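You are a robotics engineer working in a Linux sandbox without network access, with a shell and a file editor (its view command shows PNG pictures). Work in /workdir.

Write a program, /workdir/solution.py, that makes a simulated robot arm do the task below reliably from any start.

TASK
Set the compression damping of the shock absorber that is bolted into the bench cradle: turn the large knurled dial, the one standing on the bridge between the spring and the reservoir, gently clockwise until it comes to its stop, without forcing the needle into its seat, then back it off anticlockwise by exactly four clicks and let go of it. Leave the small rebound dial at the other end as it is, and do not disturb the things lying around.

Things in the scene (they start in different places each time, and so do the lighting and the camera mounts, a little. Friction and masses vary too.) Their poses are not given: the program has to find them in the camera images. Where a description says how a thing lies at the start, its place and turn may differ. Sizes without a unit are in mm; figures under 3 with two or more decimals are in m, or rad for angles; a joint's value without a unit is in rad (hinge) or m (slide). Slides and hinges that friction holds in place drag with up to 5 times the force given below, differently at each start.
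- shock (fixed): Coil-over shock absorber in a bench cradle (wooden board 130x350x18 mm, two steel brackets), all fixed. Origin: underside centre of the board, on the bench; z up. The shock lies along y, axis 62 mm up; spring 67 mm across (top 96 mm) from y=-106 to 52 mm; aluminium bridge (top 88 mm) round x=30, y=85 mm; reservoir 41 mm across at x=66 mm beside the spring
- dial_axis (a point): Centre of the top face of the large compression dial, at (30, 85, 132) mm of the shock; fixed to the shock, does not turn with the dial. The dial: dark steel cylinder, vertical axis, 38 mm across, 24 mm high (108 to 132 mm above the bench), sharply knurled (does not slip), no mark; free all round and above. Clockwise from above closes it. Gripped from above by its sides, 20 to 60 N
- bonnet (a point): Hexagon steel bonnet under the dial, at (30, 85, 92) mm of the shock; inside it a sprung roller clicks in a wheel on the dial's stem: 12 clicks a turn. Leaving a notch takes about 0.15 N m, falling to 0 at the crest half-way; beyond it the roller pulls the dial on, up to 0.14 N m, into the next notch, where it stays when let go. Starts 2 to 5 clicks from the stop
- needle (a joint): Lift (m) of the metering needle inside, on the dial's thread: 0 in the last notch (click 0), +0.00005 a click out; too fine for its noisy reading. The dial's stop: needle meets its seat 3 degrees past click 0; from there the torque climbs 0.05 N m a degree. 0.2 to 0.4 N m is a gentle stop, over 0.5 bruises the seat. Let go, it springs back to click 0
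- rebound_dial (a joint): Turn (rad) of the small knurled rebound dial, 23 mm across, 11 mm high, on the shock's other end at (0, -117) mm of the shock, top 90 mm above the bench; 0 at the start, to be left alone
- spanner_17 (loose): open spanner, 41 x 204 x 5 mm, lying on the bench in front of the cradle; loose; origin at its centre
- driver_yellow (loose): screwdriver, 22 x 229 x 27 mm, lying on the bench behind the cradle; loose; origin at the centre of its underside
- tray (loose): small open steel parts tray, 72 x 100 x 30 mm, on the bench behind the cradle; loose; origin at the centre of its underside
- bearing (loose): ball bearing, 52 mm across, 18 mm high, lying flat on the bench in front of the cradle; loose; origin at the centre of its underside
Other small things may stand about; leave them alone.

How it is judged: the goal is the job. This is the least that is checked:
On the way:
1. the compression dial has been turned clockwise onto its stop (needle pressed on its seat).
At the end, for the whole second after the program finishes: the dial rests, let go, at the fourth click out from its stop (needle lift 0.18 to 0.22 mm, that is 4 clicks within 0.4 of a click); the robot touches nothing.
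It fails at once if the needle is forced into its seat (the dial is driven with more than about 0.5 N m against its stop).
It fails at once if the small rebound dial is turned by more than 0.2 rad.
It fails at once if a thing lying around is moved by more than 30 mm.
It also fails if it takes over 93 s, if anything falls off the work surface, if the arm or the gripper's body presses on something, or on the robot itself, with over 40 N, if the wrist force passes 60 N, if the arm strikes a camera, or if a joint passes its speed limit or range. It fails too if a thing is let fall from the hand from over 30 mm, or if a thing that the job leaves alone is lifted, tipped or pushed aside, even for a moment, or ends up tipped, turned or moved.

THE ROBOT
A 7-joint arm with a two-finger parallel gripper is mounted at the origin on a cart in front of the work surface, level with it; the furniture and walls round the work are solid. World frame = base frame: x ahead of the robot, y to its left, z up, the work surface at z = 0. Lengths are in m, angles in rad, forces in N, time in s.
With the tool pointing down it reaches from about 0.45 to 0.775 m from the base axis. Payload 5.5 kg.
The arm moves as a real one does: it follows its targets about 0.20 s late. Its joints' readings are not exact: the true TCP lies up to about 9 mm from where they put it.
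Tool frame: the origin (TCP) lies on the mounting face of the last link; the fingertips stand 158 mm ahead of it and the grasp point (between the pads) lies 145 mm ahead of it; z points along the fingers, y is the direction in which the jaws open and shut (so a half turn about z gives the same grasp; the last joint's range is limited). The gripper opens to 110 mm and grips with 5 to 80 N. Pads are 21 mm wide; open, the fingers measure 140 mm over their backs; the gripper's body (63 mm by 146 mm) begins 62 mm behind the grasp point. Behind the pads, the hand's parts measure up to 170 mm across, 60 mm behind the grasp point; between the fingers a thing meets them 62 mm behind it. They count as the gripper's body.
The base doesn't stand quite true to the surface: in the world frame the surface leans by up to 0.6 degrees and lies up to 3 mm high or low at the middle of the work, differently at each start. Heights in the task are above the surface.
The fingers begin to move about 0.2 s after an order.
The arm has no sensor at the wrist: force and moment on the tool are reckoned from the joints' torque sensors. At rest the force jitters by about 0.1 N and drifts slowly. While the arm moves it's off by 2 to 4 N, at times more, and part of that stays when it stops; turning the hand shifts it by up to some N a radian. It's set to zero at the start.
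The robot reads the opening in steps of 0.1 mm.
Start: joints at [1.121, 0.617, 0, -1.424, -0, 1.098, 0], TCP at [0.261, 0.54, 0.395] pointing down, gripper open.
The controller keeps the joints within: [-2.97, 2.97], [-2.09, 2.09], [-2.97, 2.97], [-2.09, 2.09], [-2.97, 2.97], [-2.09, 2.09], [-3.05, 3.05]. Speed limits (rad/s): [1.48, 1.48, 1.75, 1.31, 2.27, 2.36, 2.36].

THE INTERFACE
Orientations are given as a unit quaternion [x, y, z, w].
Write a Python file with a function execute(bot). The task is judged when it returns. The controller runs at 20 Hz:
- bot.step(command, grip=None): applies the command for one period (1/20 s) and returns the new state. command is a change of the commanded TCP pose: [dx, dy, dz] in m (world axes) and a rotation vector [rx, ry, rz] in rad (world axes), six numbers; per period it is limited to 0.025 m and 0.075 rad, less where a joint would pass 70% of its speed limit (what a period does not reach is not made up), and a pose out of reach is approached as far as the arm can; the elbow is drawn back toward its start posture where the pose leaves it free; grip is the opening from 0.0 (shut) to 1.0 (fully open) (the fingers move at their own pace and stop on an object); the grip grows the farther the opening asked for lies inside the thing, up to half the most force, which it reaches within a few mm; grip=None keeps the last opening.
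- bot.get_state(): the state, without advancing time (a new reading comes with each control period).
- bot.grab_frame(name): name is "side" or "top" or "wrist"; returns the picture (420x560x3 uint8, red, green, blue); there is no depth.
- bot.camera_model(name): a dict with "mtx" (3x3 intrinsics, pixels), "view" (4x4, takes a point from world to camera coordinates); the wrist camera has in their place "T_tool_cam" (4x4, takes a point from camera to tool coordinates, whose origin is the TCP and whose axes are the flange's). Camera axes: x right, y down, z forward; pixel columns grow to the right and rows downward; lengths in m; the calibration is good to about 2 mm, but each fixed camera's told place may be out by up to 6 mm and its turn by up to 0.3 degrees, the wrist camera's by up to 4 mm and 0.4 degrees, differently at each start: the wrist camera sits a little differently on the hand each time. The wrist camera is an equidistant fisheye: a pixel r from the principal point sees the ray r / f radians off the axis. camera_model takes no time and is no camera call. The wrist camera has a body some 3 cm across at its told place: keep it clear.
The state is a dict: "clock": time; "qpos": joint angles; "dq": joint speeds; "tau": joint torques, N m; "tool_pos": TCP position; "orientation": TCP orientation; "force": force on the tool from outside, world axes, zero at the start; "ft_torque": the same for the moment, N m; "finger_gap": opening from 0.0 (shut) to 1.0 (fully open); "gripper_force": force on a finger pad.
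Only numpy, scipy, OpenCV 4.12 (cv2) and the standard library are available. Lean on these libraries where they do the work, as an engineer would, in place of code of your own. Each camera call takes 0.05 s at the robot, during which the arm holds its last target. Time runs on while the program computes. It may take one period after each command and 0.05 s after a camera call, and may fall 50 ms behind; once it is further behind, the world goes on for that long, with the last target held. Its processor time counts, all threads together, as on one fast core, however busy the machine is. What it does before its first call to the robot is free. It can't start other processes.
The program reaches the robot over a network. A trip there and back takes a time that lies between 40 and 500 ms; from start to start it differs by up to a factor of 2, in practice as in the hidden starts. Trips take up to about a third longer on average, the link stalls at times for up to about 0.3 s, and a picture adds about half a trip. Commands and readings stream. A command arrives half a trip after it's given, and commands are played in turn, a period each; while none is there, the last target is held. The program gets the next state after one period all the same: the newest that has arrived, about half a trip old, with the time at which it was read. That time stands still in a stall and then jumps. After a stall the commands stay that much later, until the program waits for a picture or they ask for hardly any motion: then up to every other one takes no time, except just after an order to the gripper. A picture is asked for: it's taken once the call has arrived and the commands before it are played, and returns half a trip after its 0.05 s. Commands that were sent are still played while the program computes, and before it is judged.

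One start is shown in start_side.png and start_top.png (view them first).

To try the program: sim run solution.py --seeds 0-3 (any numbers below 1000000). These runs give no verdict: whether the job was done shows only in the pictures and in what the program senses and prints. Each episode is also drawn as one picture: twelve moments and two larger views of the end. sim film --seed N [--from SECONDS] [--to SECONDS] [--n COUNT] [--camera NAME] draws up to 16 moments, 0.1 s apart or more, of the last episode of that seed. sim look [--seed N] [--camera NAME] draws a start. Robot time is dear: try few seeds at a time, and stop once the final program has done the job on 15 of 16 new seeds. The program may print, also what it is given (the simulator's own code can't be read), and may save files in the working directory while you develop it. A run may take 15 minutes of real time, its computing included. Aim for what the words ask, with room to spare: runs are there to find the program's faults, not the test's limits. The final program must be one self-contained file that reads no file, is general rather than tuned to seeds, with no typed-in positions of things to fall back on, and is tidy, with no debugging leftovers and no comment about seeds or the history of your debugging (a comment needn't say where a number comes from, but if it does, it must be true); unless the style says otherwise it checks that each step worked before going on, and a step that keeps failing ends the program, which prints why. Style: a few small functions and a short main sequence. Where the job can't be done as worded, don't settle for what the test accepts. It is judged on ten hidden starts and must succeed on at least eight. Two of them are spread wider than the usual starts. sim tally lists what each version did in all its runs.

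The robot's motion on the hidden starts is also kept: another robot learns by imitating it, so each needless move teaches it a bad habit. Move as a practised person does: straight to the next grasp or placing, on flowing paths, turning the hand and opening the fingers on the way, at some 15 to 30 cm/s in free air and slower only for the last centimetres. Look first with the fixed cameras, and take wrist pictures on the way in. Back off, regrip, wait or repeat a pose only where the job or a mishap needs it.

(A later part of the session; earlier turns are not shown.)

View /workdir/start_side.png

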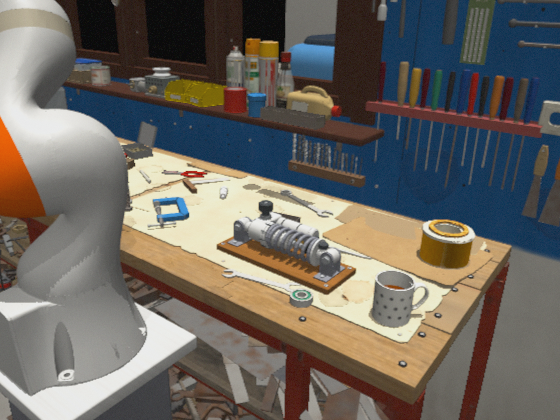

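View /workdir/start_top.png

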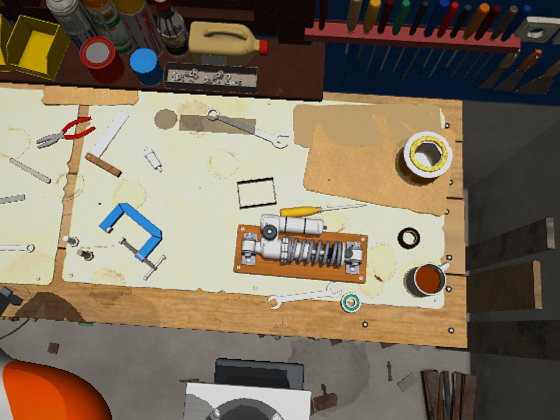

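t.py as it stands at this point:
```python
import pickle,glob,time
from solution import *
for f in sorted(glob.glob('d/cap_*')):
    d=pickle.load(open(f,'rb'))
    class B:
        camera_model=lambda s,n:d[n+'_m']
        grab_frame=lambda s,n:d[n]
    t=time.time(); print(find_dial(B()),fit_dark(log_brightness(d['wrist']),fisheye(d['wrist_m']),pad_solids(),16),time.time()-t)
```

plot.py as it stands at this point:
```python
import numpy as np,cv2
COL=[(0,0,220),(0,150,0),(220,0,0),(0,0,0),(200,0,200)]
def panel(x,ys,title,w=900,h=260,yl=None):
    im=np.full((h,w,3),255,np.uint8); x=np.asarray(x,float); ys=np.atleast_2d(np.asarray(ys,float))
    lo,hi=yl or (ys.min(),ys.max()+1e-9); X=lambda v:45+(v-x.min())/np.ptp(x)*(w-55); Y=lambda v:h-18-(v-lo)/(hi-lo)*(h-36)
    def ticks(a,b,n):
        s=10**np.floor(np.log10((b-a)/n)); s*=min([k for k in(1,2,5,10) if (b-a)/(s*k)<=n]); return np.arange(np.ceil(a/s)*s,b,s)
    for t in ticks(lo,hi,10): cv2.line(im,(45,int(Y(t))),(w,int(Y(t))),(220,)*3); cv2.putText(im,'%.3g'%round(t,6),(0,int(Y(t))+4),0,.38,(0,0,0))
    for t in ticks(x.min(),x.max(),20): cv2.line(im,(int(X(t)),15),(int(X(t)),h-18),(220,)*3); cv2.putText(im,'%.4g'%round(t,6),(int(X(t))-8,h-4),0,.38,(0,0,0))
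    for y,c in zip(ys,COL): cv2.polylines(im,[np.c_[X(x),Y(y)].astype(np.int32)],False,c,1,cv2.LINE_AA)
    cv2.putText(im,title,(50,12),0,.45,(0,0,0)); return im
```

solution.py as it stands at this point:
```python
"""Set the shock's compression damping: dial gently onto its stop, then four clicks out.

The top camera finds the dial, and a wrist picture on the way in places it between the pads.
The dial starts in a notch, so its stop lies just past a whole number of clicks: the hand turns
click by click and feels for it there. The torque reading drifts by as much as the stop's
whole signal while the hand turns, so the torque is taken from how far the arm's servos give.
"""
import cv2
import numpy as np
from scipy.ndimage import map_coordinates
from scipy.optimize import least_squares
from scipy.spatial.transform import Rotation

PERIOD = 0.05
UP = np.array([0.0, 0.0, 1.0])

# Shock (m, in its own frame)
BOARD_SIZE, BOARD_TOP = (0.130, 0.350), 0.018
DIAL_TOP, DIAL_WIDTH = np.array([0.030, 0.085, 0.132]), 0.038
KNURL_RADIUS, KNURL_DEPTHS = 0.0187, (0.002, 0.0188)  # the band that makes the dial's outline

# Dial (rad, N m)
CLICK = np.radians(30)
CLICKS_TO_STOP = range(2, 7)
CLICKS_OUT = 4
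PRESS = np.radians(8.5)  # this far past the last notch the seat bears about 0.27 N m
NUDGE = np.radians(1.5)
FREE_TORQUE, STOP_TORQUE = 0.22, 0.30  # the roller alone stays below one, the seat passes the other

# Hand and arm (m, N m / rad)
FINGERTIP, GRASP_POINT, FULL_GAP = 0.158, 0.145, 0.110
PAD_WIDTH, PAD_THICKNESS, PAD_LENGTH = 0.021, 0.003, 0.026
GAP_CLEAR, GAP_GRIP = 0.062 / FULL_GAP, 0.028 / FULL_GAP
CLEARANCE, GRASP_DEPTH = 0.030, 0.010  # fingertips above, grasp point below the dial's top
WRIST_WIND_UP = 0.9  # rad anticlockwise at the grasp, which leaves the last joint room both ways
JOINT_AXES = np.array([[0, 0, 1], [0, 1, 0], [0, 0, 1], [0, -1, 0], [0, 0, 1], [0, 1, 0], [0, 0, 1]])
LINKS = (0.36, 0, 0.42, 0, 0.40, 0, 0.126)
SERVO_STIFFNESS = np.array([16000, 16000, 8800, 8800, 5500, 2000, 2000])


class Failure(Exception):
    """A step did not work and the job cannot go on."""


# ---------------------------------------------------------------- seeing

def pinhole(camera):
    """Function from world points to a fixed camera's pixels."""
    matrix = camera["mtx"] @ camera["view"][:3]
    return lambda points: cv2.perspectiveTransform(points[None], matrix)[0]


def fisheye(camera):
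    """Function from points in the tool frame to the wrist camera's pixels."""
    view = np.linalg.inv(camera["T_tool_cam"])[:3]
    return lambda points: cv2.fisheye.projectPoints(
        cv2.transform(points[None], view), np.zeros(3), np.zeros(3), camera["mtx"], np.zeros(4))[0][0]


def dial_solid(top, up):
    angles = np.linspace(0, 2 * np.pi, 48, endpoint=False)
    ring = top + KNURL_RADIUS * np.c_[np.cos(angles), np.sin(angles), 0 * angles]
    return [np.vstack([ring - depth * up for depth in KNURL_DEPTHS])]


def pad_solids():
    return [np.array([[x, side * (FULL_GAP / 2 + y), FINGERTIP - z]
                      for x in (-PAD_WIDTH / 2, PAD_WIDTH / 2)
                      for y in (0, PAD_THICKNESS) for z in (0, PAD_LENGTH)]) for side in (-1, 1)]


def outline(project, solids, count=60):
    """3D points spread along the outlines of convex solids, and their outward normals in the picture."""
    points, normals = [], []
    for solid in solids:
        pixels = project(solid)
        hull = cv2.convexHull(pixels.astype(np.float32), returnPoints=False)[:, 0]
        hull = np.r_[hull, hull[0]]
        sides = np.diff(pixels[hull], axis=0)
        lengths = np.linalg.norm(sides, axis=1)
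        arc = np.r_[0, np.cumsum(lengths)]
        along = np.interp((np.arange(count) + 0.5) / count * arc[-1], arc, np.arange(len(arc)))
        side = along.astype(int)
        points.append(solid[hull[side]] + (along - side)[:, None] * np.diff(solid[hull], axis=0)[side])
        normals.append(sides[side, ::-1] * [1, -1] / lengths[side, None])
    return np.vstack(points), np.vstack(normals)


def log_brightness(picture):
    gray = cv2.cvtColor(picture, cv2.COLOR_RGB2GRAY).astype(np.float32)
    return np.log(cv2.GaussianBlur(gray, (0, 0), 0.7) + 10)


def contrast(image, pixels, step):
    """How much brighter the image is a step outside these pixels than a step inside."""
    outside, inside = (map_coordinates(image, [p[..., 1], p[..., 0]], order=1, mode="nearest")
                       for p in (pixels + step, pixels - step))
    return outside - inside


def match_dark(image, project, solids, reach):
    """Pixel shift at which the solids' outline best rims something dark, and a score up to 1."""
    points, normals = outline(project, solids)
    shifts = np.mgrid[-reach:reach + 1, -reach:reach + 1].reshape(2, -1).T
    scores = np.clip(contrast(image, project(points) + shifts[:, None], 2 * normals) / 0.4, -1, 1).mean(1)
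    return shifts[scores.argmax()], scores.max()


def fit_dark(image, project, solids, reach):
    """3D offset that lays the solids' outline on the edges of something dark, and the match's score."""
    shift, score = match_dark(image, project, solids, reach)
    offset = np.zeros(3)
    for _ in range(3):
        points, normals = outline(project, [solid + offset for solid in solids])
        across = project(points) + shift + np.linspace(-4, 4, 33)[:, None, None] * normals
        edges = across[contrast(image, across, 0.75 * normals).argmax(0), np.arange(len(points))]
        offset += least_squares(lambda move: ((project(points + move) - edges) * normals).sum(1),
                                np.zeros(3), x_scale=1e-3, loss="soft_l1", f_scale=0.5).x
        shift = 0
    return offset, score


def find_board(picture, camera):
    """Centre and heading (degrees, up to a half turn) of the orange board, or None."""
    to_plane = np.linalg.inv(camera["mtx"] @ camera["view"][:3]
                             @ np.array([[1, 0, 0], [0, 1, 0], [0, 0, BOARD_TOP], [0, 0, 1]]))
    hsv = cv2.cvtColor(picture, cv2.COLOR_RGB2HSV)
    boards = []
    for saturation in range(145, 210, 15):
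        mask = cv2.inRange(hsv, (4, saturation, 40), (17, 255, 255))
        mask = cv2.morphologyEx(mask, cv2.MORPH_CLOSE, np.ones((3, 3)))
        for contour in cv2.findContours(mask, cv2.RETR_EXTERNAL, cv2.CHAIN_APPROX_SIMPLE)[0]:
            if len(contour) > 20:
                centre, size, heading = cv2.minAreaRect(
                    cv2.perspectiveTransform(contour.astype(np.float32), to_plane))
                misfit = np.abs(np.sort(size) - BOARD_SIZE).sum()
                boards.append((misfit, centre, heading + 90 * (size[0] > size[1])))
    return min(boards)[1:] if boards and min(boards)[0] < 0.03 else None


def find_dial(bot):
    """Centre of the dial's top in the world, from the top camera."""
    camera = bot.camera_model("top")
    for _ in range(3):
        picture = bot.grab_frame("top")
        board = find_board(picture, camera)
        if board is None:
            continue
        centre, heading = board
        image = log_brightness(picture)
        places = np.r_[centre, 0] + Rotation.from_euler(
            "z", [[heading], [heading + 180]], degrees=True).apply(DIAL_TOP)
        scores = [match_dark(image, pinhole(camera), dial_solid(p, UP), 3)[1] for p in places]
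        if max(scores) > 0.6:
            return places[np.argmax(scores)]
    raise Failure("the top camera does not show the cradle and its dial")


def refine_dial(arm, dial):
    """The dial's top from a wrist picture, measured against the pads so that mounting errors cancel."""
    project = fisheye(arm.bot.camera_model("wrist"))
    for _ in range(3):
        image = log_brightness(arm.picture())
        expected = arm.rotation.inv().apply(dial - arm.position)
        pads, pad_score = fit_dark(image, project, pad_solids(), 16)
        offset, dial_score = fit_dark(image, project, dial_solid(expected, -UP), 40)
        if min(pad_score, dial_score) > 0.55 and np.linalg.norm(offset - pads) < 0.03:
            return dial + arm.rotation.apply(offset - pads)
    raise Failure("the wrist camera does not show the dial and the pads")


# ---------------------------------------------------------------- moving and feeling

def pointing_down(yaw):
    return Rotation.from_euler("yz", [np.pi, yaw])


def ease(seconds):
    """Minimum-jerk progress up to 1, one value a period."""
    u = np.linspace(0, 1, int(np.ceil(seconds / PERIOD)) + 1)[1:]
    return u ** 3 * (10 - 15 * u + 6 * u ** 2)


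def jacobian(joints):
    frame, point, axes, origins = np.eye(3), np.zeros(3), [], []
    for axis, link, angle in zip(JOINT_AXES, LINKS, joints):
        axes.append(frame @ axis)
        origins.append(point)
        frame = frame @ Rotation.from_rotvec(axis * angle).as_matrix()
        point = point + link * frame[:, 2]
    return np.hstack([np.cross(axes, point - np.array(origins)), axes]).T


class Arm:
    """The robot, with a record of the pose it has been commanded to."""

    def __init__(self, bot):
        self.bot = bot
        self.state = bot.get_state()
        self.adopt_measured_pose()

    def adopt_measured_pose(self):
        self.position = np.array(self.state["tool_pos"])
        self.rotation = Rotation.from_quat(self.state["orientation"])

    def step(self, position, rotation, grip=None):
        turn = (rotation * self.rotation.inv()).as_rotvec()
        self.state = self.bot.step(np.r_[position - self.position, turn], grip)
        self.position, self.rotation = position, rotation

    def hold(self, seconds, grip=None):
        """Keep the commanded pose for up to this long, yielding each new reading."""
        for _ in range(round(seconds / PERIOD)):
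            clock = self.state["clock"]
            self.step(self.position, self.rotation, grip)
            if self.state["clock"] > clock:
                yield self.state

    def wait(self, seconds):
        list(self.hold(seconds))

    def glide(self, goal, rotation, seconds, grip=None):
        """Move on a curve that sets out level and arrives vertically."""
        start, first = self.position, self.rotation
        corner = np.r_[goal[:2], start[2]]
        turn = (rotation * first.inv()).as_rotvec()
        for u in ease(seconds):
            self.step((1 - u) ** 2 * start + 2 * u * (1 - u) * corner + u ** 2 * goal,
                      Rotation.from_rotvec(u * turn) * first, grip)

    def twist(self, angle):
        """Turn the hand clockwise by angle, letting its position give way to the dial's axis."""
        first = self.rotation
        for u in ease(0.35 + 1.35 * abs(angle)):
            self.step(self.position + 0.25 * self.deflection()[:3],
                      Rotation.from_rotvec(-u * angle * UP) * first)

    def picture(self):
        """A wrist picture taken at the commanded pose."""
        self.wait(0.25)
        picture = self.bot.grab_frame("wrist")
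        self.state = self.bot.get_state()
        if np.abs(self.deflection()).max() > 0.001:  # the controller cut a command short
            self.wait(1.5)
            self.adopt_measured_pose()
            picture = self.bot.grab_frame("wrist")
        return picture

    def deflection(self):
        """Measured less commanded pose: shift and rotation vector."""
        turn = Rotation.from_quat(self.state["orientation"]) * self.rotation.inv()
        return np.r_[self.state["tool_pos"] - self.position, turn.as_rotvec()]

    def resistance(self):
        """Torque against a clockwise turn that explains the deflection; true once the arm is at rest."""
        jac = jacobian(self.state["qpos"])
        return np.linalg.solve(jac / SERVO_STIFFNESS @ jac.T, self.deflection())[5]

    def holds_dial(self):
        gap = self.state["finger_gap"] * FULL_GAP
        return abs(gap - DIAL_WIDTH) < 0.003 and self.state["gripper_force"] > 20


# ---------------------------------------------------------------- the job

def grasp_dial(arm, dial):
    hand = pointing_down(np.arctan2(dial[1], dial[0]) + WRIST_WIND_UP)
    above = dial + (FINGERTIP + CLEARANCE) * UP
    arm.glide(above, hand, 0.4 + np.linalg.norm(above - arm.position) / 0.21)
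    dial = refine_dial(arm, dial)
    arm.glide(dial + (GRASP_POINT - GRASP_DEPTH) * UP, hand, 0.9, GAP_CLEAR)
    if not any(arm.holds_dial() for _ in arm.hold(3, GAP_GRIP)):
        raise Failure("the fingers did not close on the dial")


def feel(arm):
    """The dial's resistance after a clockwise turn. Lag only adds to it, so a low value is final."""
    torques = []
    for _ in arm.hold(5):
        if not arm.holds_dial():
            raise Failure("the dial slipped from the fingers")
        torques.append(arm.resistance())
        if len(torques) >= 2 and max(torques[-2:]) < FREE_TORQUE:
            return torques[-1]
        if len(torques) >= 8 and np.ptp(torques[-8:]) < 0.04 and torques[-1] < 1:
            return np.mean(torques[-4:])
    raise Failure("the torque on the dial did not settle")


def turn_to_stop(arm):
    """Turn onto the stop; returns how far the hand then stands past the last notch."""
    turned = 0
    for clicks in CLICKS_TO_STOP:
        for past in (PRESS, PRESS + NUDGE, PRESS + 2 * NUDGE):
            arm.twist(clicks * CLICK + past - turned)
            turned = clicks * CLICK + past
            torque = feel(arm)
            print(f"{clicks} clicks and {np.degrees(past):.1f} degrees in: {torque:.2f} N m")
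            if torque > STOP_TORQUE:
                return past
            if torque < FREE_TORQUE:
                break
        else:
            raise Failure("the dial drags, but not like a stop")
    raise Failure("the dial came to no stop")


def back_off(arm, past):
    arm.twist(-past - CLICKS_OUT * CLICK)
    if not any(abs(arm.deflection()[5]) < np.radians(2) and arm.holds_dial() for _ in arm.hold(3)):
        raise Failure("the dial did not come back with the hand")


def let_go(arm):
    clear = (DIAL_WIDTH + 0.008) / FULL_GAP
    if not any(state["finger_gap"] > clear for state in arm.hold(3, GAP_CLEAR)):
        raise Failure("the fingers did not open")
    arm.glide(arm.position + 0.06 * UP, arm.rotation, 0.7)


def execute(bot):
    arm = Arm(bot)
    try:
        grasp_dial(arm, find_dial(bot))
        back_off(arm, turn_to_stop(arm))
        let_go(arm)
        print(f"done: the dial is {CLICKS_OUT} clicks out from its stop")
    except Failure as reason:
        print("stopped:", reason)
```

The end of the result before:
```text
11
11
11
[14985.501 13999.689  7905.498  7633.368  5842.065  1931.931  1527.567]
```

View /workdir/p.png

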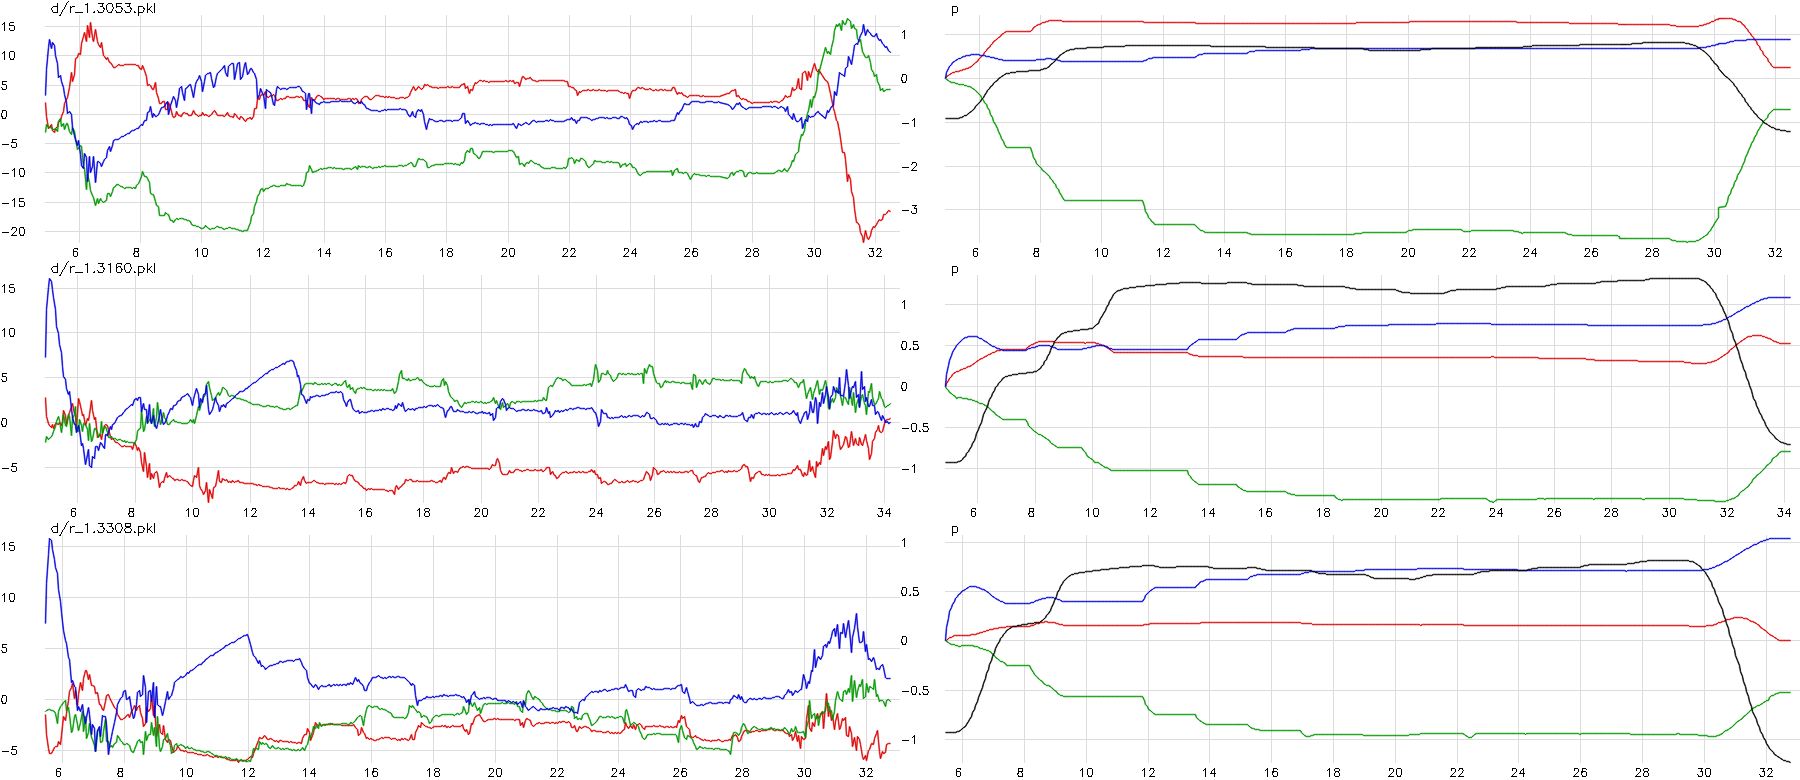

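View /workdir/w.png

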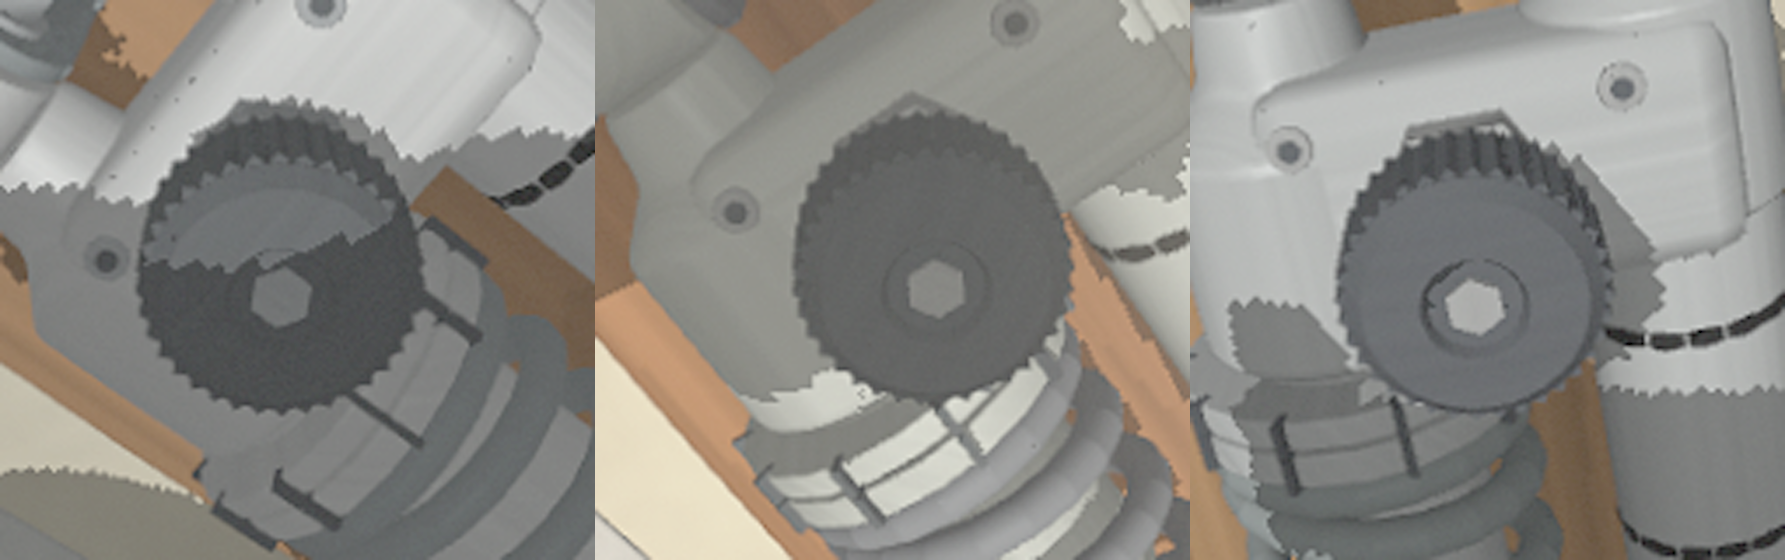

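```bash
cd /workdir; cat > b.py <<'E'
import pickle,glob
import solution as S
from solution import *
np.set_printoptions(precision=1,suppress=True,linewidth=220)
def fitv(image,project,solids,reach,mode,loss):
    shift, score = match_dark(image, project, solids, reach); offset=np.zeros(3)
    ei={'log':image,'inv':-np.exp(-image),'inv2':-np.exp(-2*image)}[mode]
    for _ in range(3):
        points, normals = outline(project, [solid + offset for solid in solids])
        across = project(points) + shift + np.linspace(-5, 5, 41)[:, None, None] * normals
        edges = across[contrast(ei, across, 0.75 * normals).argmax(0), np.arange(len(points))]
        r= least_squares(lambda move: ((project(points + move) - edges) * normals).sum(1),np.zeros(3), x_scale=1e-3, loss=loss, f_scale=0.5); offset+=r.x; shift=0
    return offset,np.mean(abs(r.fun)<1)
G=[]
for f in sorted(glob.glob('d/e1_*')):
    if '067' in f: continue
    d=pickle.load(open(f,'rb')); g=[(im,s) for im,s,_,_ in d['pics'][1:]]
    for f2 in glob.glob('d/r_*'):
        r=pickle.load(open(f2,'rb'))
        if np.allclose(r['pics'][0][2]['view'],d['cam']['view'],atol=1e-4): g.append((r['pics'][1][1],r['pics'][1][3]))
    G.append((d,g))
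for mode in('log','inv','inv2'):
  for loss in('soft_l1','cauchy'):
    print(mode,loss)
    for d,g in G:
        pr=fisheye(d['w']); po=fitv(log_brightness(g[0][0]),pr,pad_solids(),16,mode,loss)[0]; E=[];I=[]
        for im,s in g:
            R=Rotation.from_quat(s['orientation']); p=s['tool_pos']; gu=R.inv().apply(d['d']-p)
            o,i=fitv(log_brightness(im),pr,dial_solid(gu,-UP),40,mode,loss); E.append(R.apply(o-po)*1e3); I.append(i)
        print('  ',*E,'sd',np.std(E,0),'%.2f'%np.mean(I))
E
python3 b.py
```

```text
log soft_l1
   [-1.8  3.4  2.2] [-1.6  3.6  3.1] [-2.4  2.9  1.2] [-2.3  2.7  2. ] [-1.9  3.3  1.9] sd [0.3 0.3 0.6] 0.71
   [ 2.1  9.6 -0.9] [ 2.3  9.6 -0.6] [ 2.5  9.5 -0.8] [ 2.4  9.2 -0.7] sd [0.1 0.2 0.1] 0.86
   [-2.5  7.3  8.3] [-1.7  8.3  9.2] [-2.7  5.8  5. ] [-2.8  5.3  5.9] [-2.   7.8  8.5] sd [0.4 1.1 1.6] 0.72
log cauchy
   [-2.   3.4  1.5] [-1.7  3.6  2.7] [-2.5  2.9  0.7] [-2.2  2.8  1.7] [-2.3  2.9  0.7] sd [0.3 0.3 0.7] 0.73
   [ 2.2  9.7 -0.6] [ 2.3  9.6 -0.7] [ 2.4  9.5 -1. ] [ 2.5  9.3 -1.1] sd [0.1 0.1 0.2] 0.85
   [-2.6  7.4  8.3] [-2.2  7.4  7.9] [-2.7  5.8  5. ] [-2.7  5.3  6. ] [-2.1  7.6  8.3] sd [0.3 1.  1.3] 0.72
inv soft_l1
   [-2.2  2.6 -0.1] [-2.1  2.6  1. ] [-2.9  2.9 -0. ] [-2.5  3.8 -0.2] [-2.4  2.6  0.3] sd [0.3 0.4 0.4] 0.81
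   [ 2.1  9.5 -1.5] [ 2.3  9.3 -1.3] [ 2.4  9.5 -1.2] [ 2.4  9.6 -1.7] sd [0.1 0.1 0.2] 0.87
   [-3.   6.2  5.5] [-2.6  6.5  6.2] [-3.2  5.9  4.2] [-2.8  5.9  4.6] [-2.8  6.1  5.4] sd [0.2 0.2 0.7] 0.79
inv cauchy
   [-2.4  2.4 -1.1] [-2.1  2.5  0.5] [-2.8  2.8 -0.3] [-2.5  3.8 -0.5] [-2.4  2.5 -0.3] sd [0.2 0.5 0.5] 0.80
   [ 2.2  9.6 -1.5] [ 2.4  9.4 -1.3] [ 2.5  9.5 -1.2] [ 2.5  9.7 -2.2] sd [0.1 0.1 0.4] 0.85
   [-3.1  6.1  5.2] [-2.5  6.6  6.5] [-3.2  5.9  4.1] [-2.7  5.9  4.7] [-2.9  5.8  4.5] sd [0.2 0.3 0.8] 0.77
inv2 soft_l1
   [-2.4  2.1 -1.5] [-2.3  2.3  0.2] [-3.1  2.9 -0.8] [-2.6  4.2 -1.1] [-2.6  2.5 -0.3] sd [0.3 0.7 0.6] 0.85
   [ 2.   9.1 -2.6] [ 2.2  9.1 -1.9] [ 2.2  9.6 -1.6] [ 2.5 10.  -2.6] sd [0.2 0.4 0.4] 0.86
   [-3.3  5.7  4.1] [-3.   5.4  4.3] [-3.4  5.9  3.6] [-2.8  6.3  3.6] [-3.1  5.4  4. ] sd [0.2 0.3 0.3] 0.83
inv2 cauchy
   [-2.5  2.1 -2.1] [-2.2  2.2 -0.3] [-2.9  2.9 -0.7] [-2.6  4.2 -1.4] [-2.5  2.5 -0.5] sd [0.2 0.7 0.6] 0.82
   [ 2.1  9.3 -2.5] [ 2.3  9.3 -1.9] [ 2.5  9.6 -1.5] [ 2.4  9.9 -2.8] sd [0.1 0.3 0.5] 0.84
   [-3.3  5.6  3.6] [-3.1  5.4  4. ] [-3.4  6.   3.5] [-2.7  6.1  3.9] [-3.   5.5  3.8] sd [0.2 0.3 0.2] 0.81
```

```bash
cd /workdir; python3 - <<'E'
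s=open('solution.py').read()
def rep(a,b):
    global s
    assert s.count(a)==1,a
    s=s.replace(a,b)
rep("""    offset = np.zeros(3)
    for _""","""    dark_weighted = -np.exp(-image)  # favours the dark thing's own edge over its shadow's
    offset = np.zeros(3)
    for _""")
rep("np.linspace(-4, 4, 33)","np.linspace(-5, 5, 41)")
rep("edges = across[contrast(image, across, 0.75 * normals).argmax(0), np.arange(len(points))]","edges = across[contrast(dark_weighted, across, 0.75 * normals).argmax(0), np.arange(len(points))]")
rep("[16000, 16000, 8800, 8800, 5500, 2000, 2000])","[15000, 14000, 7900, 7600, 5800, 1900, 1500])  # fitted to the force readings")
rep("np.radians(8.5)  # this far past the last notch the seat bears about 0.27 N m","np.radians(8)  # this far past the last notch the seat bears about 0.25 N m")
rep("NUDGE = np.radians(1.5)","NUDGE, NUDGE_RISE = np.radians(1.5), 0.02")
rep("0.22, 0.30","0.19, 0.29")
rep("hand, 0.9, GAP_CLEAR)\n","hand, 0.9, GAP_CLEAR)\n    arm.wait(0.15)\n")
rep("np.ptp(torques[-8:]) < 0.04","np.ptp(torques[-8:]) < 0.03")
a=s.index("def turn_to_stop"); b=s.index("def back_off")
s=s[:a]+'''def turn_to_stop(arm):
    """Turn onto the stop; returns how far the hand then stands past the last notch."""
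    turned = 0
    for clicks in CLICKS_TO_STOP:
        past, before = PRESS, 0
        arm.twist(clicks * CLICK + past - turned)
        torque = feel(arm)
        while max(FREE_TORQUE, before + NUDGE_RISE) < torque < STOP_TORQUE:  # in doubt: a stop stiffens
            arm.twist(NUDGE)
            past, before, torque = past + NUDGE, torque, feel(arm)
        print(f"{clicks} clicks and {np.degrees(past):.1f} degrees in: {torque:.2f} N m")
        if torque >= STOP_TORQUE:
            return past
        turned = clicks * CLICK + past
    raise Failure("the dial came to no stop")


'''+s[b:]
rep("""        print("stopped:", reason)
""","""        print("stopped:", reason)
        arm.step(arm.position, arm.rotation, 1.0)
""")
open('solution.py','w').write(s)
E
cat > t.py <<'E'
import pickle,glob
from solution import *
np.set_printoptions(precision=2,suppress=True)
for f in sorted(glob.glob('d/cap_*'))+sorted(glob.glob('d/r_*')):
    d=pickle.load(open(f,'rb'))
    im,cam=(d['top'],d['top_m']) if 'top' in d else d['pics'][0][1:3]
    c,h=find_board(im,cam); L=log_brightness(im)
    P=np.r_[c,0]+Rotation.from_euler('z',[[h],[h+180]],degrees=True).apply(DIAL_TOP)
    print(np.array(c),round(h),*[np.sort([match_dark(L,pinhole(cam),dial_solid(p,UP),r)[1] for p in P]) for r in (1,2,3)])
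E
python3 t.py
```

```text
[ 0.53 -0.15] 18 [0.04 0.93] [0.19 0.93] [0.42 0.93]
[0.54 0.  ] 21 [0.14 0.89] [0.41 0.89] [0.57 0.89]
[ 0.53 -0.07] 152 [0.44 0.88] [0.51 0.88] [0.55 0.88]
[0.54 0.02] 7 [0.55 0.86] [0.67 0.86] [0.67 0.86]
[ 0.5  -0.07] 176 [0.62 0.93] [0.73 0.93] [0.73 0.93]
[ 0.56 -0.07] 176 [0.43 0.99] [0.57 0.99] [0.57 0.99]
[0.54 0.  ] 21 [0.14 0.89] [0.41 0.89] [0.57 0.89]
[0.54 0.02] 7 [0.55 0.86] [0.67 0.86] [0.67 0.86]
[ 0.53 -0.07] 152 [0.44 0.88] [0.51 0.88] [0.55 0.88]
```

```bash
cd /workdir; python3 - <<'E'
s=open('solution.py').read()
def rep(a,b):
    global s
    assert s.count(a)==1,a
    s=s.replace(a,b)
a=s.index("        centre, heading = board\n"); b=s.index('    raise Failure("the top camera')
s=s[:a]+'''        centre, turns = np.r_[board[0], 0], Rotation.from_euler("z", [[board[1]], [board[1] + 180]], degrees=True)
        saturation = cv2.blur(cv2.cvtColor(picture, cv2.COLOR_RGB2HSV)[..., 1], (3, 3))
        columns, rows = project(centre + turns.apply(UNDER_BRIDGE)).T
        hidden_end = int(map_coordinates(saturation, [rows, columns], order=0).argmin())
        dial = centre + turns[hidden_end].apply(DIAL_TOP)
        if match_dark(log_brightness(picture), project, dial_solid(dial, UP), 3)[1] > 0.5:
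            return dial
'''+s[b:]
rep("centre, turns = np.r_[board[0], 0], Rotation.from_euler(\"z\", [[board[1]], [board[1] + 180]], degrees=True)","centre, heading = np.r_[board[0], 0], board[1]\n        turns = Rotation.from_euler(\"z\", [[heading], [heading + 180]], degrees=True)")
rep('''    camera = bot.camera_model("top")
''','''    camera = bot.camera_model("top")
    project = pinhole(camera)
''')
rep("KNURL_RADIUS, KNURL_DEPTHS =","UNDER_BRIDGE = np.array([0.055, 0.085, BOARD_TOP])  # hidden board; the opposite spot lies bare\nKNURL_RADIUS, KNURL_DEPTHS =")
open('solution.py','w').write(s)
E
cat >> t.py <<'E'
    sat=cv2.blur(cv2.cvtColor(im,cv2.COLOR_RGB2HSV)[...,1],(3,3)); q=pinhole(cam)(np.r_[c,0]+Rotation.from_euler('z',[[h],[h+180]],degrees=True).apply(UNDER_BRIDGE))
    class B:
        camera_model=lambda s,n:cam
        grab_frame=lambda s,n:im
    print('    ',map_coordinates(sat,q.T[::-1],order=0),find_dial(B()))
E
python3 t.py; rm d/r_*; cat solution.py wrap.py > dbg.py; sim run dbg.py --seeds 3-8
```

```text
[ 0.53 -0.15] 18 [0.04 0.93] [0.19 0.93] [0.42 0.93]
     [ 24 189] [ 0.53 -0.06  0.13]
[0.54 0.  ] 21 [0.14 0.89] [0.41 0.89] [0.57 0.89]
     [  7 191] [0.54 0.09 0.13]
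[ 0.53 -0.07] 152 [0.44 0.88] [0.51 0.88] [0.55 0.88]
     [199  32] [ 0.6  -0.01  0.13]
[0.54 0.02] 7 [0.55 0.86] [0.67 0.86] [0.67 0.86]
     [ 14 205] [0.56 0.11 0.13]
[ 0.5  -0.07] 176 [0.62 0.93] [0.73 0.93] [0.73 0.93]
     [205   9] [0.54 0.02 0.13]
[ 0.56 -0.07] 176 [0.43 0.99] [0.57 0.99] [0.57 0.99]
     [193  19] [0.6  0.01 0.13]
[0.54 0.  ] 21 [0.14 0.89] [0.41 0.89] [0.57 0.89]
     [  7 191] [0.54 0.09 0.13]
[0.54 0.02] 7 [0.55 0.86] [0.67 0.86] [0.67 0.86]
     [ 14 205] [0.56 0.11 0.13]
[ 0.53 -0.07] 152 [0.44 0.88] [0.51 0.88] [0.55 0.88]
     [199  32] [ 0.6  -0.01  0.13]
seed 3: ran (14.89 s, 0.07 s of it while the program computed)
  peaks (forces smoothed over 0.04 s; joint_speed as a share of its limit): {'wrist_N': 11.59, 'joint_speed': 0.5}
  printed:
      match [1 1] 0.93  match [4 2] 0.99  fit [-0.  -1.6 -1.5]
      match [ -7 -16] 0.95  fit [-8.8  3.7 -0.2]
    2 clicks and 8.0 degrees in: 0.41 N m
    done: the dial is 4 clicks out from its stop
    id 1.3236
seed 4: ran (15.08 s, 0.06 s of it while the program computed)
  peaks (forces smoothed over 0.04 s; joint_speed as a share of its limit): {'wrist_N': 9.73, 'joint_speed': 0.49}
  printed:
      match [-1  0] 0.99  match [ 3 -5] 0.73  fit [-0.7 -1.5  3.1]
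      match [ 13 -17] 0.89  fit [-9.9 -6.3 -0.7]
    2 clicks and 8.0 degrees in: 0.35 N m
    done: the dial is 4 clicks out from its stop
    id 1.2989
seed 5: ran (18.79 s, 0.08 s of it while the program computed)
  peaks (forces smoothed over 0.04 s; joint_speed as a share of its limit): {'wrist_N': 11.58, 'joint_speed': 0.49}
  printed:
      match [-1  0] 0.93  match [ 5 -8] 1.0  fit [-2.6 -2.4  1.7]
      match [  6 -16] 0.99  fit [-8.  -3.1  1.7]
    2 clicks and 8.0 degrees in: 0.12 N m
    3 clicks and 8.0 degrees in: 0.13 N m
    4 clicks and 8.0 degrees in: 0.37 N m
    done: the dial is 4 clicks out from its stop
    id 1.3242
seed 6: ran (14.77 s, 0.06 s of it while the program computed)
  peaks (forces smoothed over 0.04 s; joint_speed as a share of its limit): {'wrist_N': 7.82, 'joint_speed': 0.47}
  printed:
      match [-1 -1] 1.0  match [6 3] 0.87  fit [ 0.2 -2.7 -2.9]
      match [ 1 -8] 0.63  fit [-7.1 -0.6 -6.4]
    2 clicks and 8.0 degrees in: 0.39 N m
    done: the dial is 4 clicks out from its stop
    id 1.3398
seed 7: ran (15.93 s)
  peaks (forces smoothed over 0.04 s; joint_speed as a share of its limit): {'wrist_N': 9.84, 'joint_speed': 0.48}
  printed:
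      match [-1  1] 0.99  match [1 1] 1.0  fit [ 0.3 -0.4 -1. ]
      match [-3 -1] 0.82  fit [-2.6  1.8 -5. ]
    2 clicks and 8.0 degrees in: 0.03 N m
    stopped: the torque on the dial did not settle
    id 1.3018
seed 8: ran (20.74 s, 0.05 s of it while the program computed)
  peaks (forces smoothed over 0.04 s; joint_speed as a share of its limit): {'wrist_N': 13.66, 'joint_speed': 0.48}
  printed:
      match [-1  0] 0.98  match [0 3] 1.0  fit [ 1.1 -0.1 -0.9]
      match [ -2 -12] 0.99  fit [-6.9  1.1 -0.6]
    2 clicks and 8.0 degrees in: 0.13 N m
    3 clicks and 8.0 degrees in: 0.15 N m
    4 clicks and 8.0 degrees in: 0.14 N m
    5 clicks and 8.0 degrees in: 0.35 N m
    done: the dial is 4 clicks out from its stop
    id 1.3157
seed 3 drawn, picture: /workdir/pics/film_22_3.png
seed 4 drawn, picture: /workdir/pics/film_22_4.png
seed 5 drawn, picture: /workdir/pics/film_22_5.png
seed 6 drawn, picture: /workdir/pics/film_22_6.png
seed 7 drawn, picture: /workdir/pics/film_22_7.png
seed 8 drawn, picture: /workdir/pics/film_22_8.png
6 run
```

```bash
cd /workdir; cat > c.py <<'E'
import pickle,glob,sys
from solution import *
from plot import panel
np.set_printoptions(precision=3,suppress=True,linewidth=200)
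P=[]
for k in sys.argv[1:]:
    d=pickle.load(open('d/r_%s.pkl'%k,'rb')); L=[l for l in d['log'] if l['gripper_force']>20]; g=lambda k:np.array([l[k] for l in L])
    w=np.array([np.linalg.solve((j:=jacobian(l['qpos']))/SERVO_STIFFNESS@j.T,l['defl']) for l in L]); t=g('clock')
    yaw=np.unwrap(Rotation.from_quat(g('orientation')).as_euler('zyx')[:,0]); yaw-=yaw[0]
    P.append(np.hstack([panel(t,[np.clip(w[:,5],-.3,1),g('ft_torque')[:,2]-g('ft_torque')[0,2],yaw/3],k,1100,340),panel(t,np.clip(w[:,:3],-25,25).T,'F',700,340)]))
    if k==sys.argv[1]:
        for l,x in list(zip(L,w))[42:130]: print('%.3f'%l['clock'],x,l['defl']*1e3)
cv2.imwrite('p.png',np.vstack(P))
E
python3 c.py 1.3018 1.3157 1.3242
```

View /workdir/p.png

```text
7.383 [  1.885 -65.928 -10.305  27.16   -0.822  28.635] [ 0.018 -0.003 -0.029  0.064 -0.101 19.629]
7.433 [  1.684 -43.327  -7.395  17.916  -0.557  18.764] [ 0.016 -0.004 -0.032  0.047 -0.094 12.849]
7.483 [  1.89  -28.011  -5.397  11.708  -0.345  12.081] [ 0.021 -0.002 -0.029  0.044 -0.107  8.258]
7.542 [  1.665 -16.715  -3.781   7.108  -0.228   7.104] [ 0.021 -0.004 -0.025  0.042 -0.108  4.831]
7.583 [  1.756 -11.628  -3.095   5.016  -0.15    4.82 ] [ 0.023 -0.01  -0.023  0.038 -0.109  3.25 ]
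7.642 [ 1.862 -6.975 -2.408  3.108 -0.079  2.774] [ 0.026 -0.012 -0.019  0.036 -0.117  1.842]
7.683 [ 1.725 -4.936 -1.965  2.277 -0.063  1.852] [ 0.027 -0.013 -0.014  0.038 -0.119  1.203]
7.742 [ 1.823 -3.168 -1.58   1.535 -0.016  1.037] [ 0.03  -0.018 -0.008  0.037 -0.124  0.635]
7.783 [ 1.713 -2.377 -1.363  1.181 -0.011  0.673] [ 0.029 -0.02  -0.006  0.033 -0.121  0.383]
7.842 [ 1.641 -1.682 -1.1    0.882 -0.006  0.351] [ 0.031 -0.022 -0.001  0.033 -0.128  0.158]
7.883 [ 1.562 -1.455 -0.876  0.737 -0.005  0.215] [ 0.033 -0.027  0.005  0.027 -0.134  0.059]
7.933 [ 1.537 -1.194 -0.68   0.653  0.014  0.096] [ 0.033 -0.026  0.009  0.032 -0.133 -0.024]
7.983 [ 1.646 -1.156 -0.602  0.573  0.036  0.03 ] [ 0.036 -0.034  0.011  0.024 -0.136 -0.078]
8.033 [ 0.291 -2.346 -0.359  1.043 -0.17   0.632] [ 0.027 -0.025  0.014  0.025 -0.143  0.357]
8.083 [ -0.215 -11.953  -1.167   4.937  -0.274   4.886] [ 0.022 -0.022  0.015  0.022 -0.145  3.295]
8.133 [  0.034 -35.853  -3.497  14.664  -0.292  15.442] [ 0.016 -0.018  0.013  0.017 -0.143 10.574]
8.192 [  1.158 -77.722  -7.372  31.768  -0.174  33.893] [ 0.015 -0.014  0.017  0.018 -0.152 23.283]
8.233 [   3.546 -138.874  -13.265   56.758    0.144   60.768] [ 0.014 -0.016  0.015  0.016 -0.146 41.779]
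8.283 [   6.705 -216.657  -20.491   88.572    0.638   94.957] [ 0.013 -0.018  0.015  0.017 -0.14  65.31 ]
8.342 [  10.705 -303.586  -28.34   124.151    1.327  133.194] [ 0.015 -0.018  0.019  0.018 -0.138 91.629]
8.383 [  14.83  -402.696  -37.614  164.747    1.983  176.794] [  0.013  -0.015   0.016   0.024  -0.137 121.642]
8.433 [  18.856 -499.491  -46.459  203.779    2.596  219.   ] [  0.018  -0.073   0.017  -0.057  -0.138 150.637]
8.483 [  22.296 -587.125  -55.009  240.259    3.119  258.379] [  0.002   0.024   0.015   0.038  -0.088 177.893]
8.533 [  25.284 -665.472  -63.316  272.396    3.362  292.661] [ -0.004   0.02    0.007   0.074  -0.042 201.464]
8.583 [  27.224 -726.902  -70.571  297.649    3.187  319.649] [ -0.001   0.031   0.009   0.116  -0.048 220.028]
8.633 [  27.823 -767.964  -76.855  314.473    2.567  337.731] [  0.002   0.045  -0.001   0.144  -0.063 232.471]
8.683 [  26.944 -786.476  -81.079  321.767    1.65   345.677] [  0.002   0.029  -0.007   0.142  -0.048 237.909]
8.733 [  25.101 -780.85   -83.146  319.371    0.516  343.135] [  0.008   0.034  -0.008   0.164  -0.066 236.136]
8.783 [  22.029 -751.347  -82.668  307.187   -0.729  330.207] [  0.011   0.046  -0.008   0.177  -0.089 227.236]
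8.833 [  18.088 -699.855  -79.452  286.007   -1.916  307.552] [  0.012   0.052  -0.008   0.183  -0.116 211.633]
8.883 [  13.924 -629.32   -73.504  256.933   -2.895  276.459] [  0.02    0.042  -0.004   0.156  -0.177 190.207]
8.933 [   9.664 -543.741  -65.11   221.823   -3.51   238.802] [  0.02    0.037  -0.002   0.137  -0.209 164.282]
8.983 [   5.737 -449.066  -55.133  182.992   -3.812  197.154] [  0.023   0.025  -0.005   0.096  -0.266 135.614]
9.033 [   2.404 -352.287  -44.008  143.398   -3.693  154.638] [  0.019   0.018  -0.006   0.065  -0.285 106.367]
9.083 [  -0.005 -262.355  -33.243  106.544   -3.3    115.069] [ 0.017 -0.    -0.008  0.018 -0.292 79.14 ]
9.133 [  -0.906 -187.084  -24.327   75.711   -2.754   82.091] [ 0.022 -0.009 -0.014 -0.033 -0.314 56.472]
9.183 [  -1.16  -129.134  -16.981   51.537   -2.136   56.577] [ 0.025 -0.051 -0.015 -0.138 -0.3   38.923]
9.233 [ -0.825 -87.207 -12.798  34.751  -1.834  38.025] [ 0.04  -0.052 -0.029 -0.112 -0.381 26.125]
9.283 [ -0.341 -57.758  -9.196  22.624  -1.458  25.141] [ 0.05  -0.06  -0.027 -0.145 -0.403 17.273]
9.333 [  0.175 -38.196  -6.709  14.521  -1.108  16.592] [ 0.051 -0.068 -0.027 -0.172 -0.375 11.402]
9.392 [  0.333 -24.041  -4.851   8.74   -0.911  10.341] [ 0.054 -0.073 -0.023 -0.176 -0.371  7.096]
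9.433 [  0.53  -17.534  -3.956   6.093  -0.802   7.494] [ 0.057 -0.073 -0.019 -0.176 -0.374  5.139]
9.492 [  0.884 -12.046  -3.531   3.607  -0.748   4.897] [ 0.064 -0.103 -0.023 -0.215 -0.396  3.321]
9.533 [ 1.003 -9.45  -3.112  2.554 -0.686  3.761] [ 0.065 -0.102 -0.02  -0.213 -0.392  2.54 ]
9.583 [ 1.033 -7.473 -2.713  1.73  -0.654  2.878] [ 0.068 -0.105 -0.014 -0.214 -0.398  1.93 ]
9.633 [ 0.897 -6.322 -2.372  1.222 -0.637  2.327] [ 0.067 -0.11  -0.01  -0.217 -0.392  1.544]
9.692 [ 0.957 -5.441 -2.114  0.821 -0.615  1.933] [ 0.07  -0.113 -0.005 -0.221 -0.4    1.272]
9.742 [ 0.941 -5.069 -1.973  0.686 -0.602  1.734] [ 0.071 -0.114 -0.003 -0.217 -0.399  1.128]
9.783 [ 0.865 -4.85  -1.763  0.575 -0.603  1.633] [ 0.072 -0.115  0.002 -0.218 -0.406  1.059]
9.833 [ 0.865 -4.717 -1.59   0.49  -0.59   1.545] [ 0.074 -0.119  0.007 -0.22  -0.408  0.993]
9.892 [ 0.789 -4.622 -1.395  0.427 -0.59   1.488] [ 0.075 -0.121  0.012 -0.221 -0.414  0.952]
9.933 [ 0.815 -4.548 -1.295  0.357 -0.572  1.458] [ 0.076 -0.123  0.014 -0.226 -0.411  0.933]
9.983 [ 0.775 -4.599 -1.157  0.366 -0.576  1.442] [ 0.078 -0.126  0.018 -0.225 -0.419  0.915]
10.033 [ 0.591 -4.553 -0.961  0.313 -0.59   1.428] [ 0.077 -0.127  0.022 -0.229 -0.421  0.909]
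10.083 [ 0.554 -4.558 -0.912  0.312 -0.583  1.421] [ 0.077 -0.128  0.023 -0.228 -0.416  0.902]
10.133 [ 0.665 -4.622 -0.748  0.298 -0.558  1.411] [ 0.08  -0.133  0.029 -0.232 -0.424  0.889]
10.183 [ 0.469 -4.707 -0.539  0.301 -0.578  1.415] [ 0.081 -0.136  0.034 -0.233 -0.431  0.887]
10.242 [ 0.49  -4.646 -0.433  0.271 -0.567  1.411] [ 0.082 -0.135  0.037 -0.233 -0.433  0.888]
10.292 [ 0.383 -4.723 -0.293  0.24  -0.571  1.41 ] [ 0.082 -0.14   0.04  -0.241 -0.433  0.883]
10.333 [ 0.464 -4.767 -0.253  0.279 -0.551  1.413] [ 0.083 -0.141  0.041 -0.237 -0.432  0.881]
10.383 [ 0.284 -4.834 -0.017  0.25  -0.574  1.412] [ 0.085 -0.145  0.048 -0.242 -0.444  0.877]
10.442 [ 0.28  -4.849  0.091  0.259 -0.558  1.405] [ 0.085 -0.146  0.05  -0.24  -0.441  0.87 ]
10.483 [ 0.287 -4.894  0.215  0.263 -0.554  1.415] [ 0.087 -0.147  0.055 -0.241 -0.449  0.876]
10.533 [ 0.202 -4.902  0.228  0.235 -0.556  1.41 ] [ 0.085 -0.149  0.053 -0.245 -0.44   0.872]
10.583 [ 0.248 -4.889  0.396  0.207 -0.543  1.408] [ 0.088 -0.15   0.059 -0.247 -0.448  0.872]
10.633 [ 0.306 -4.997  0.472  0.228 -0.526  1.412] [ 0.089 -0.154  0.061 -0.249 -0.449  0.866]
10.683 [ 0.058 -5.061  0.668  0.229 -0.557  1.409] [ 0.09  -0.157  0.066 -0.25  -0.457  0.86 ]
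10.733 [ 0.1   -5.038  0.76   0.205 -0.543  1.41 ] [ 0.091 -0.157  0.069 -0.251 -0.458  0.863]
10.783 [ 0.023 -5.039  0.864  0.178 -0.551  1.405] [ 0.091 -0.159  0.071 -0.254 -0.461  0.86 ]
10.833 [-0.031 -5.127  1.014  0.213 -0.543  1.41 ] [ 0.092 -0.161  0.075 -0.252 -0.461  0.858]
10.883 [-0.094 -5.149  1.097  0.175 -0.547  1.405] [ 0.092 -0.164  0.077 -0.258 -0.462  0.852]
10.933 [ 0.012 -5.175  1.093  0.182 -0.529  1.407] [ 0.093 -0.165  0.077 -0.258 -0.461  0.852]
10.983 [ 0.002 -5.18   1.209  0.163 -0.517  1.409] [ 0.093 -0.166  0.08  -0.261 -0.46   0.853]
11.033 [ 0.059 -5.189  1.309  0.144 -0.508  1.407] [ 0.096 -0.168  0.084 -0.263 -0.468  0.852]
11.092 [-0.091 -5.214  1.428  0.14  -0.522  1.406] [ 0.095 -0.169  0.086 -0.264 -0.468  0.85 ]
11.142 [-0.021 -5.297  1.457  0.146 -0.511  1.403] [ 0.097 -0.173  0.088 -0.267 -0.47   0.841]
11.183 [-0.215 -5.34   1.637  0.144 -0.525  1.411] [ 0.096 -0.174  0.092 -0.268 -0.47   0.846]
11.242 [-0.225 -5.354  1.671  0.154 -0.522  1.409] [ 0.096 -0.174  0.092 -0.267 -0.47   0.843]
11.283 [-0.187 -5.362  1.774  0.141 -0.511  1.409] [ 0.098 -0.176  0.096 -0.268 -0.474  0.842]
11.342 [-0.29  -5.35   1.888  0.121 -0.523  1.403] [ 0.099 -0.176  0.099 -0.269 -0.479  0.839]
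11.367 [-0.155 -5.36   1.826  0.11  -0.506  1.404] [ 0.099 -0.177  0.097 -0.272 -0.477  0.839]
11.367 [-0.155 -5.36   1.826  0.11  -0.506  1.404] [ 0.099 -0.177  0.097 -0.272 -0.477  0.839]
11.367 [-0.155 -5.36   1.826  0.11  -0.506  1.404] [ 0.099 -0.177  0.097 -0.272 -0.477  0.839]
11.367 [-0.155 -5.36   1.826  0.11  -0.506  1.404] [ 0.099 -0.177  0.097 -0.272 -0.477  0.839]
11.367 [-0.155 -5.36   1.826  0.11  -0.506  1.404] [ 0.099 -0.177  0.097 -0.272 -0.477  0.839]
11.633 [-0.477 -5.7    2.324  0.191 -0.513  1.422] [ 0.101 -0.188  0.11  -0.274 -0.483  0.83 ]
11.683 [-0.335 -5.657  2.184  0.185 -0.504  1.425] [ 0.101 -0.187  0.107 -0.273 -0.483  0.835]
11.733 [-0.419 -5.649  2.31   0.124 -0.517  1.41 ] [ 0.103 -0.19   0.11  -0.281 -0.489  0.825]
```

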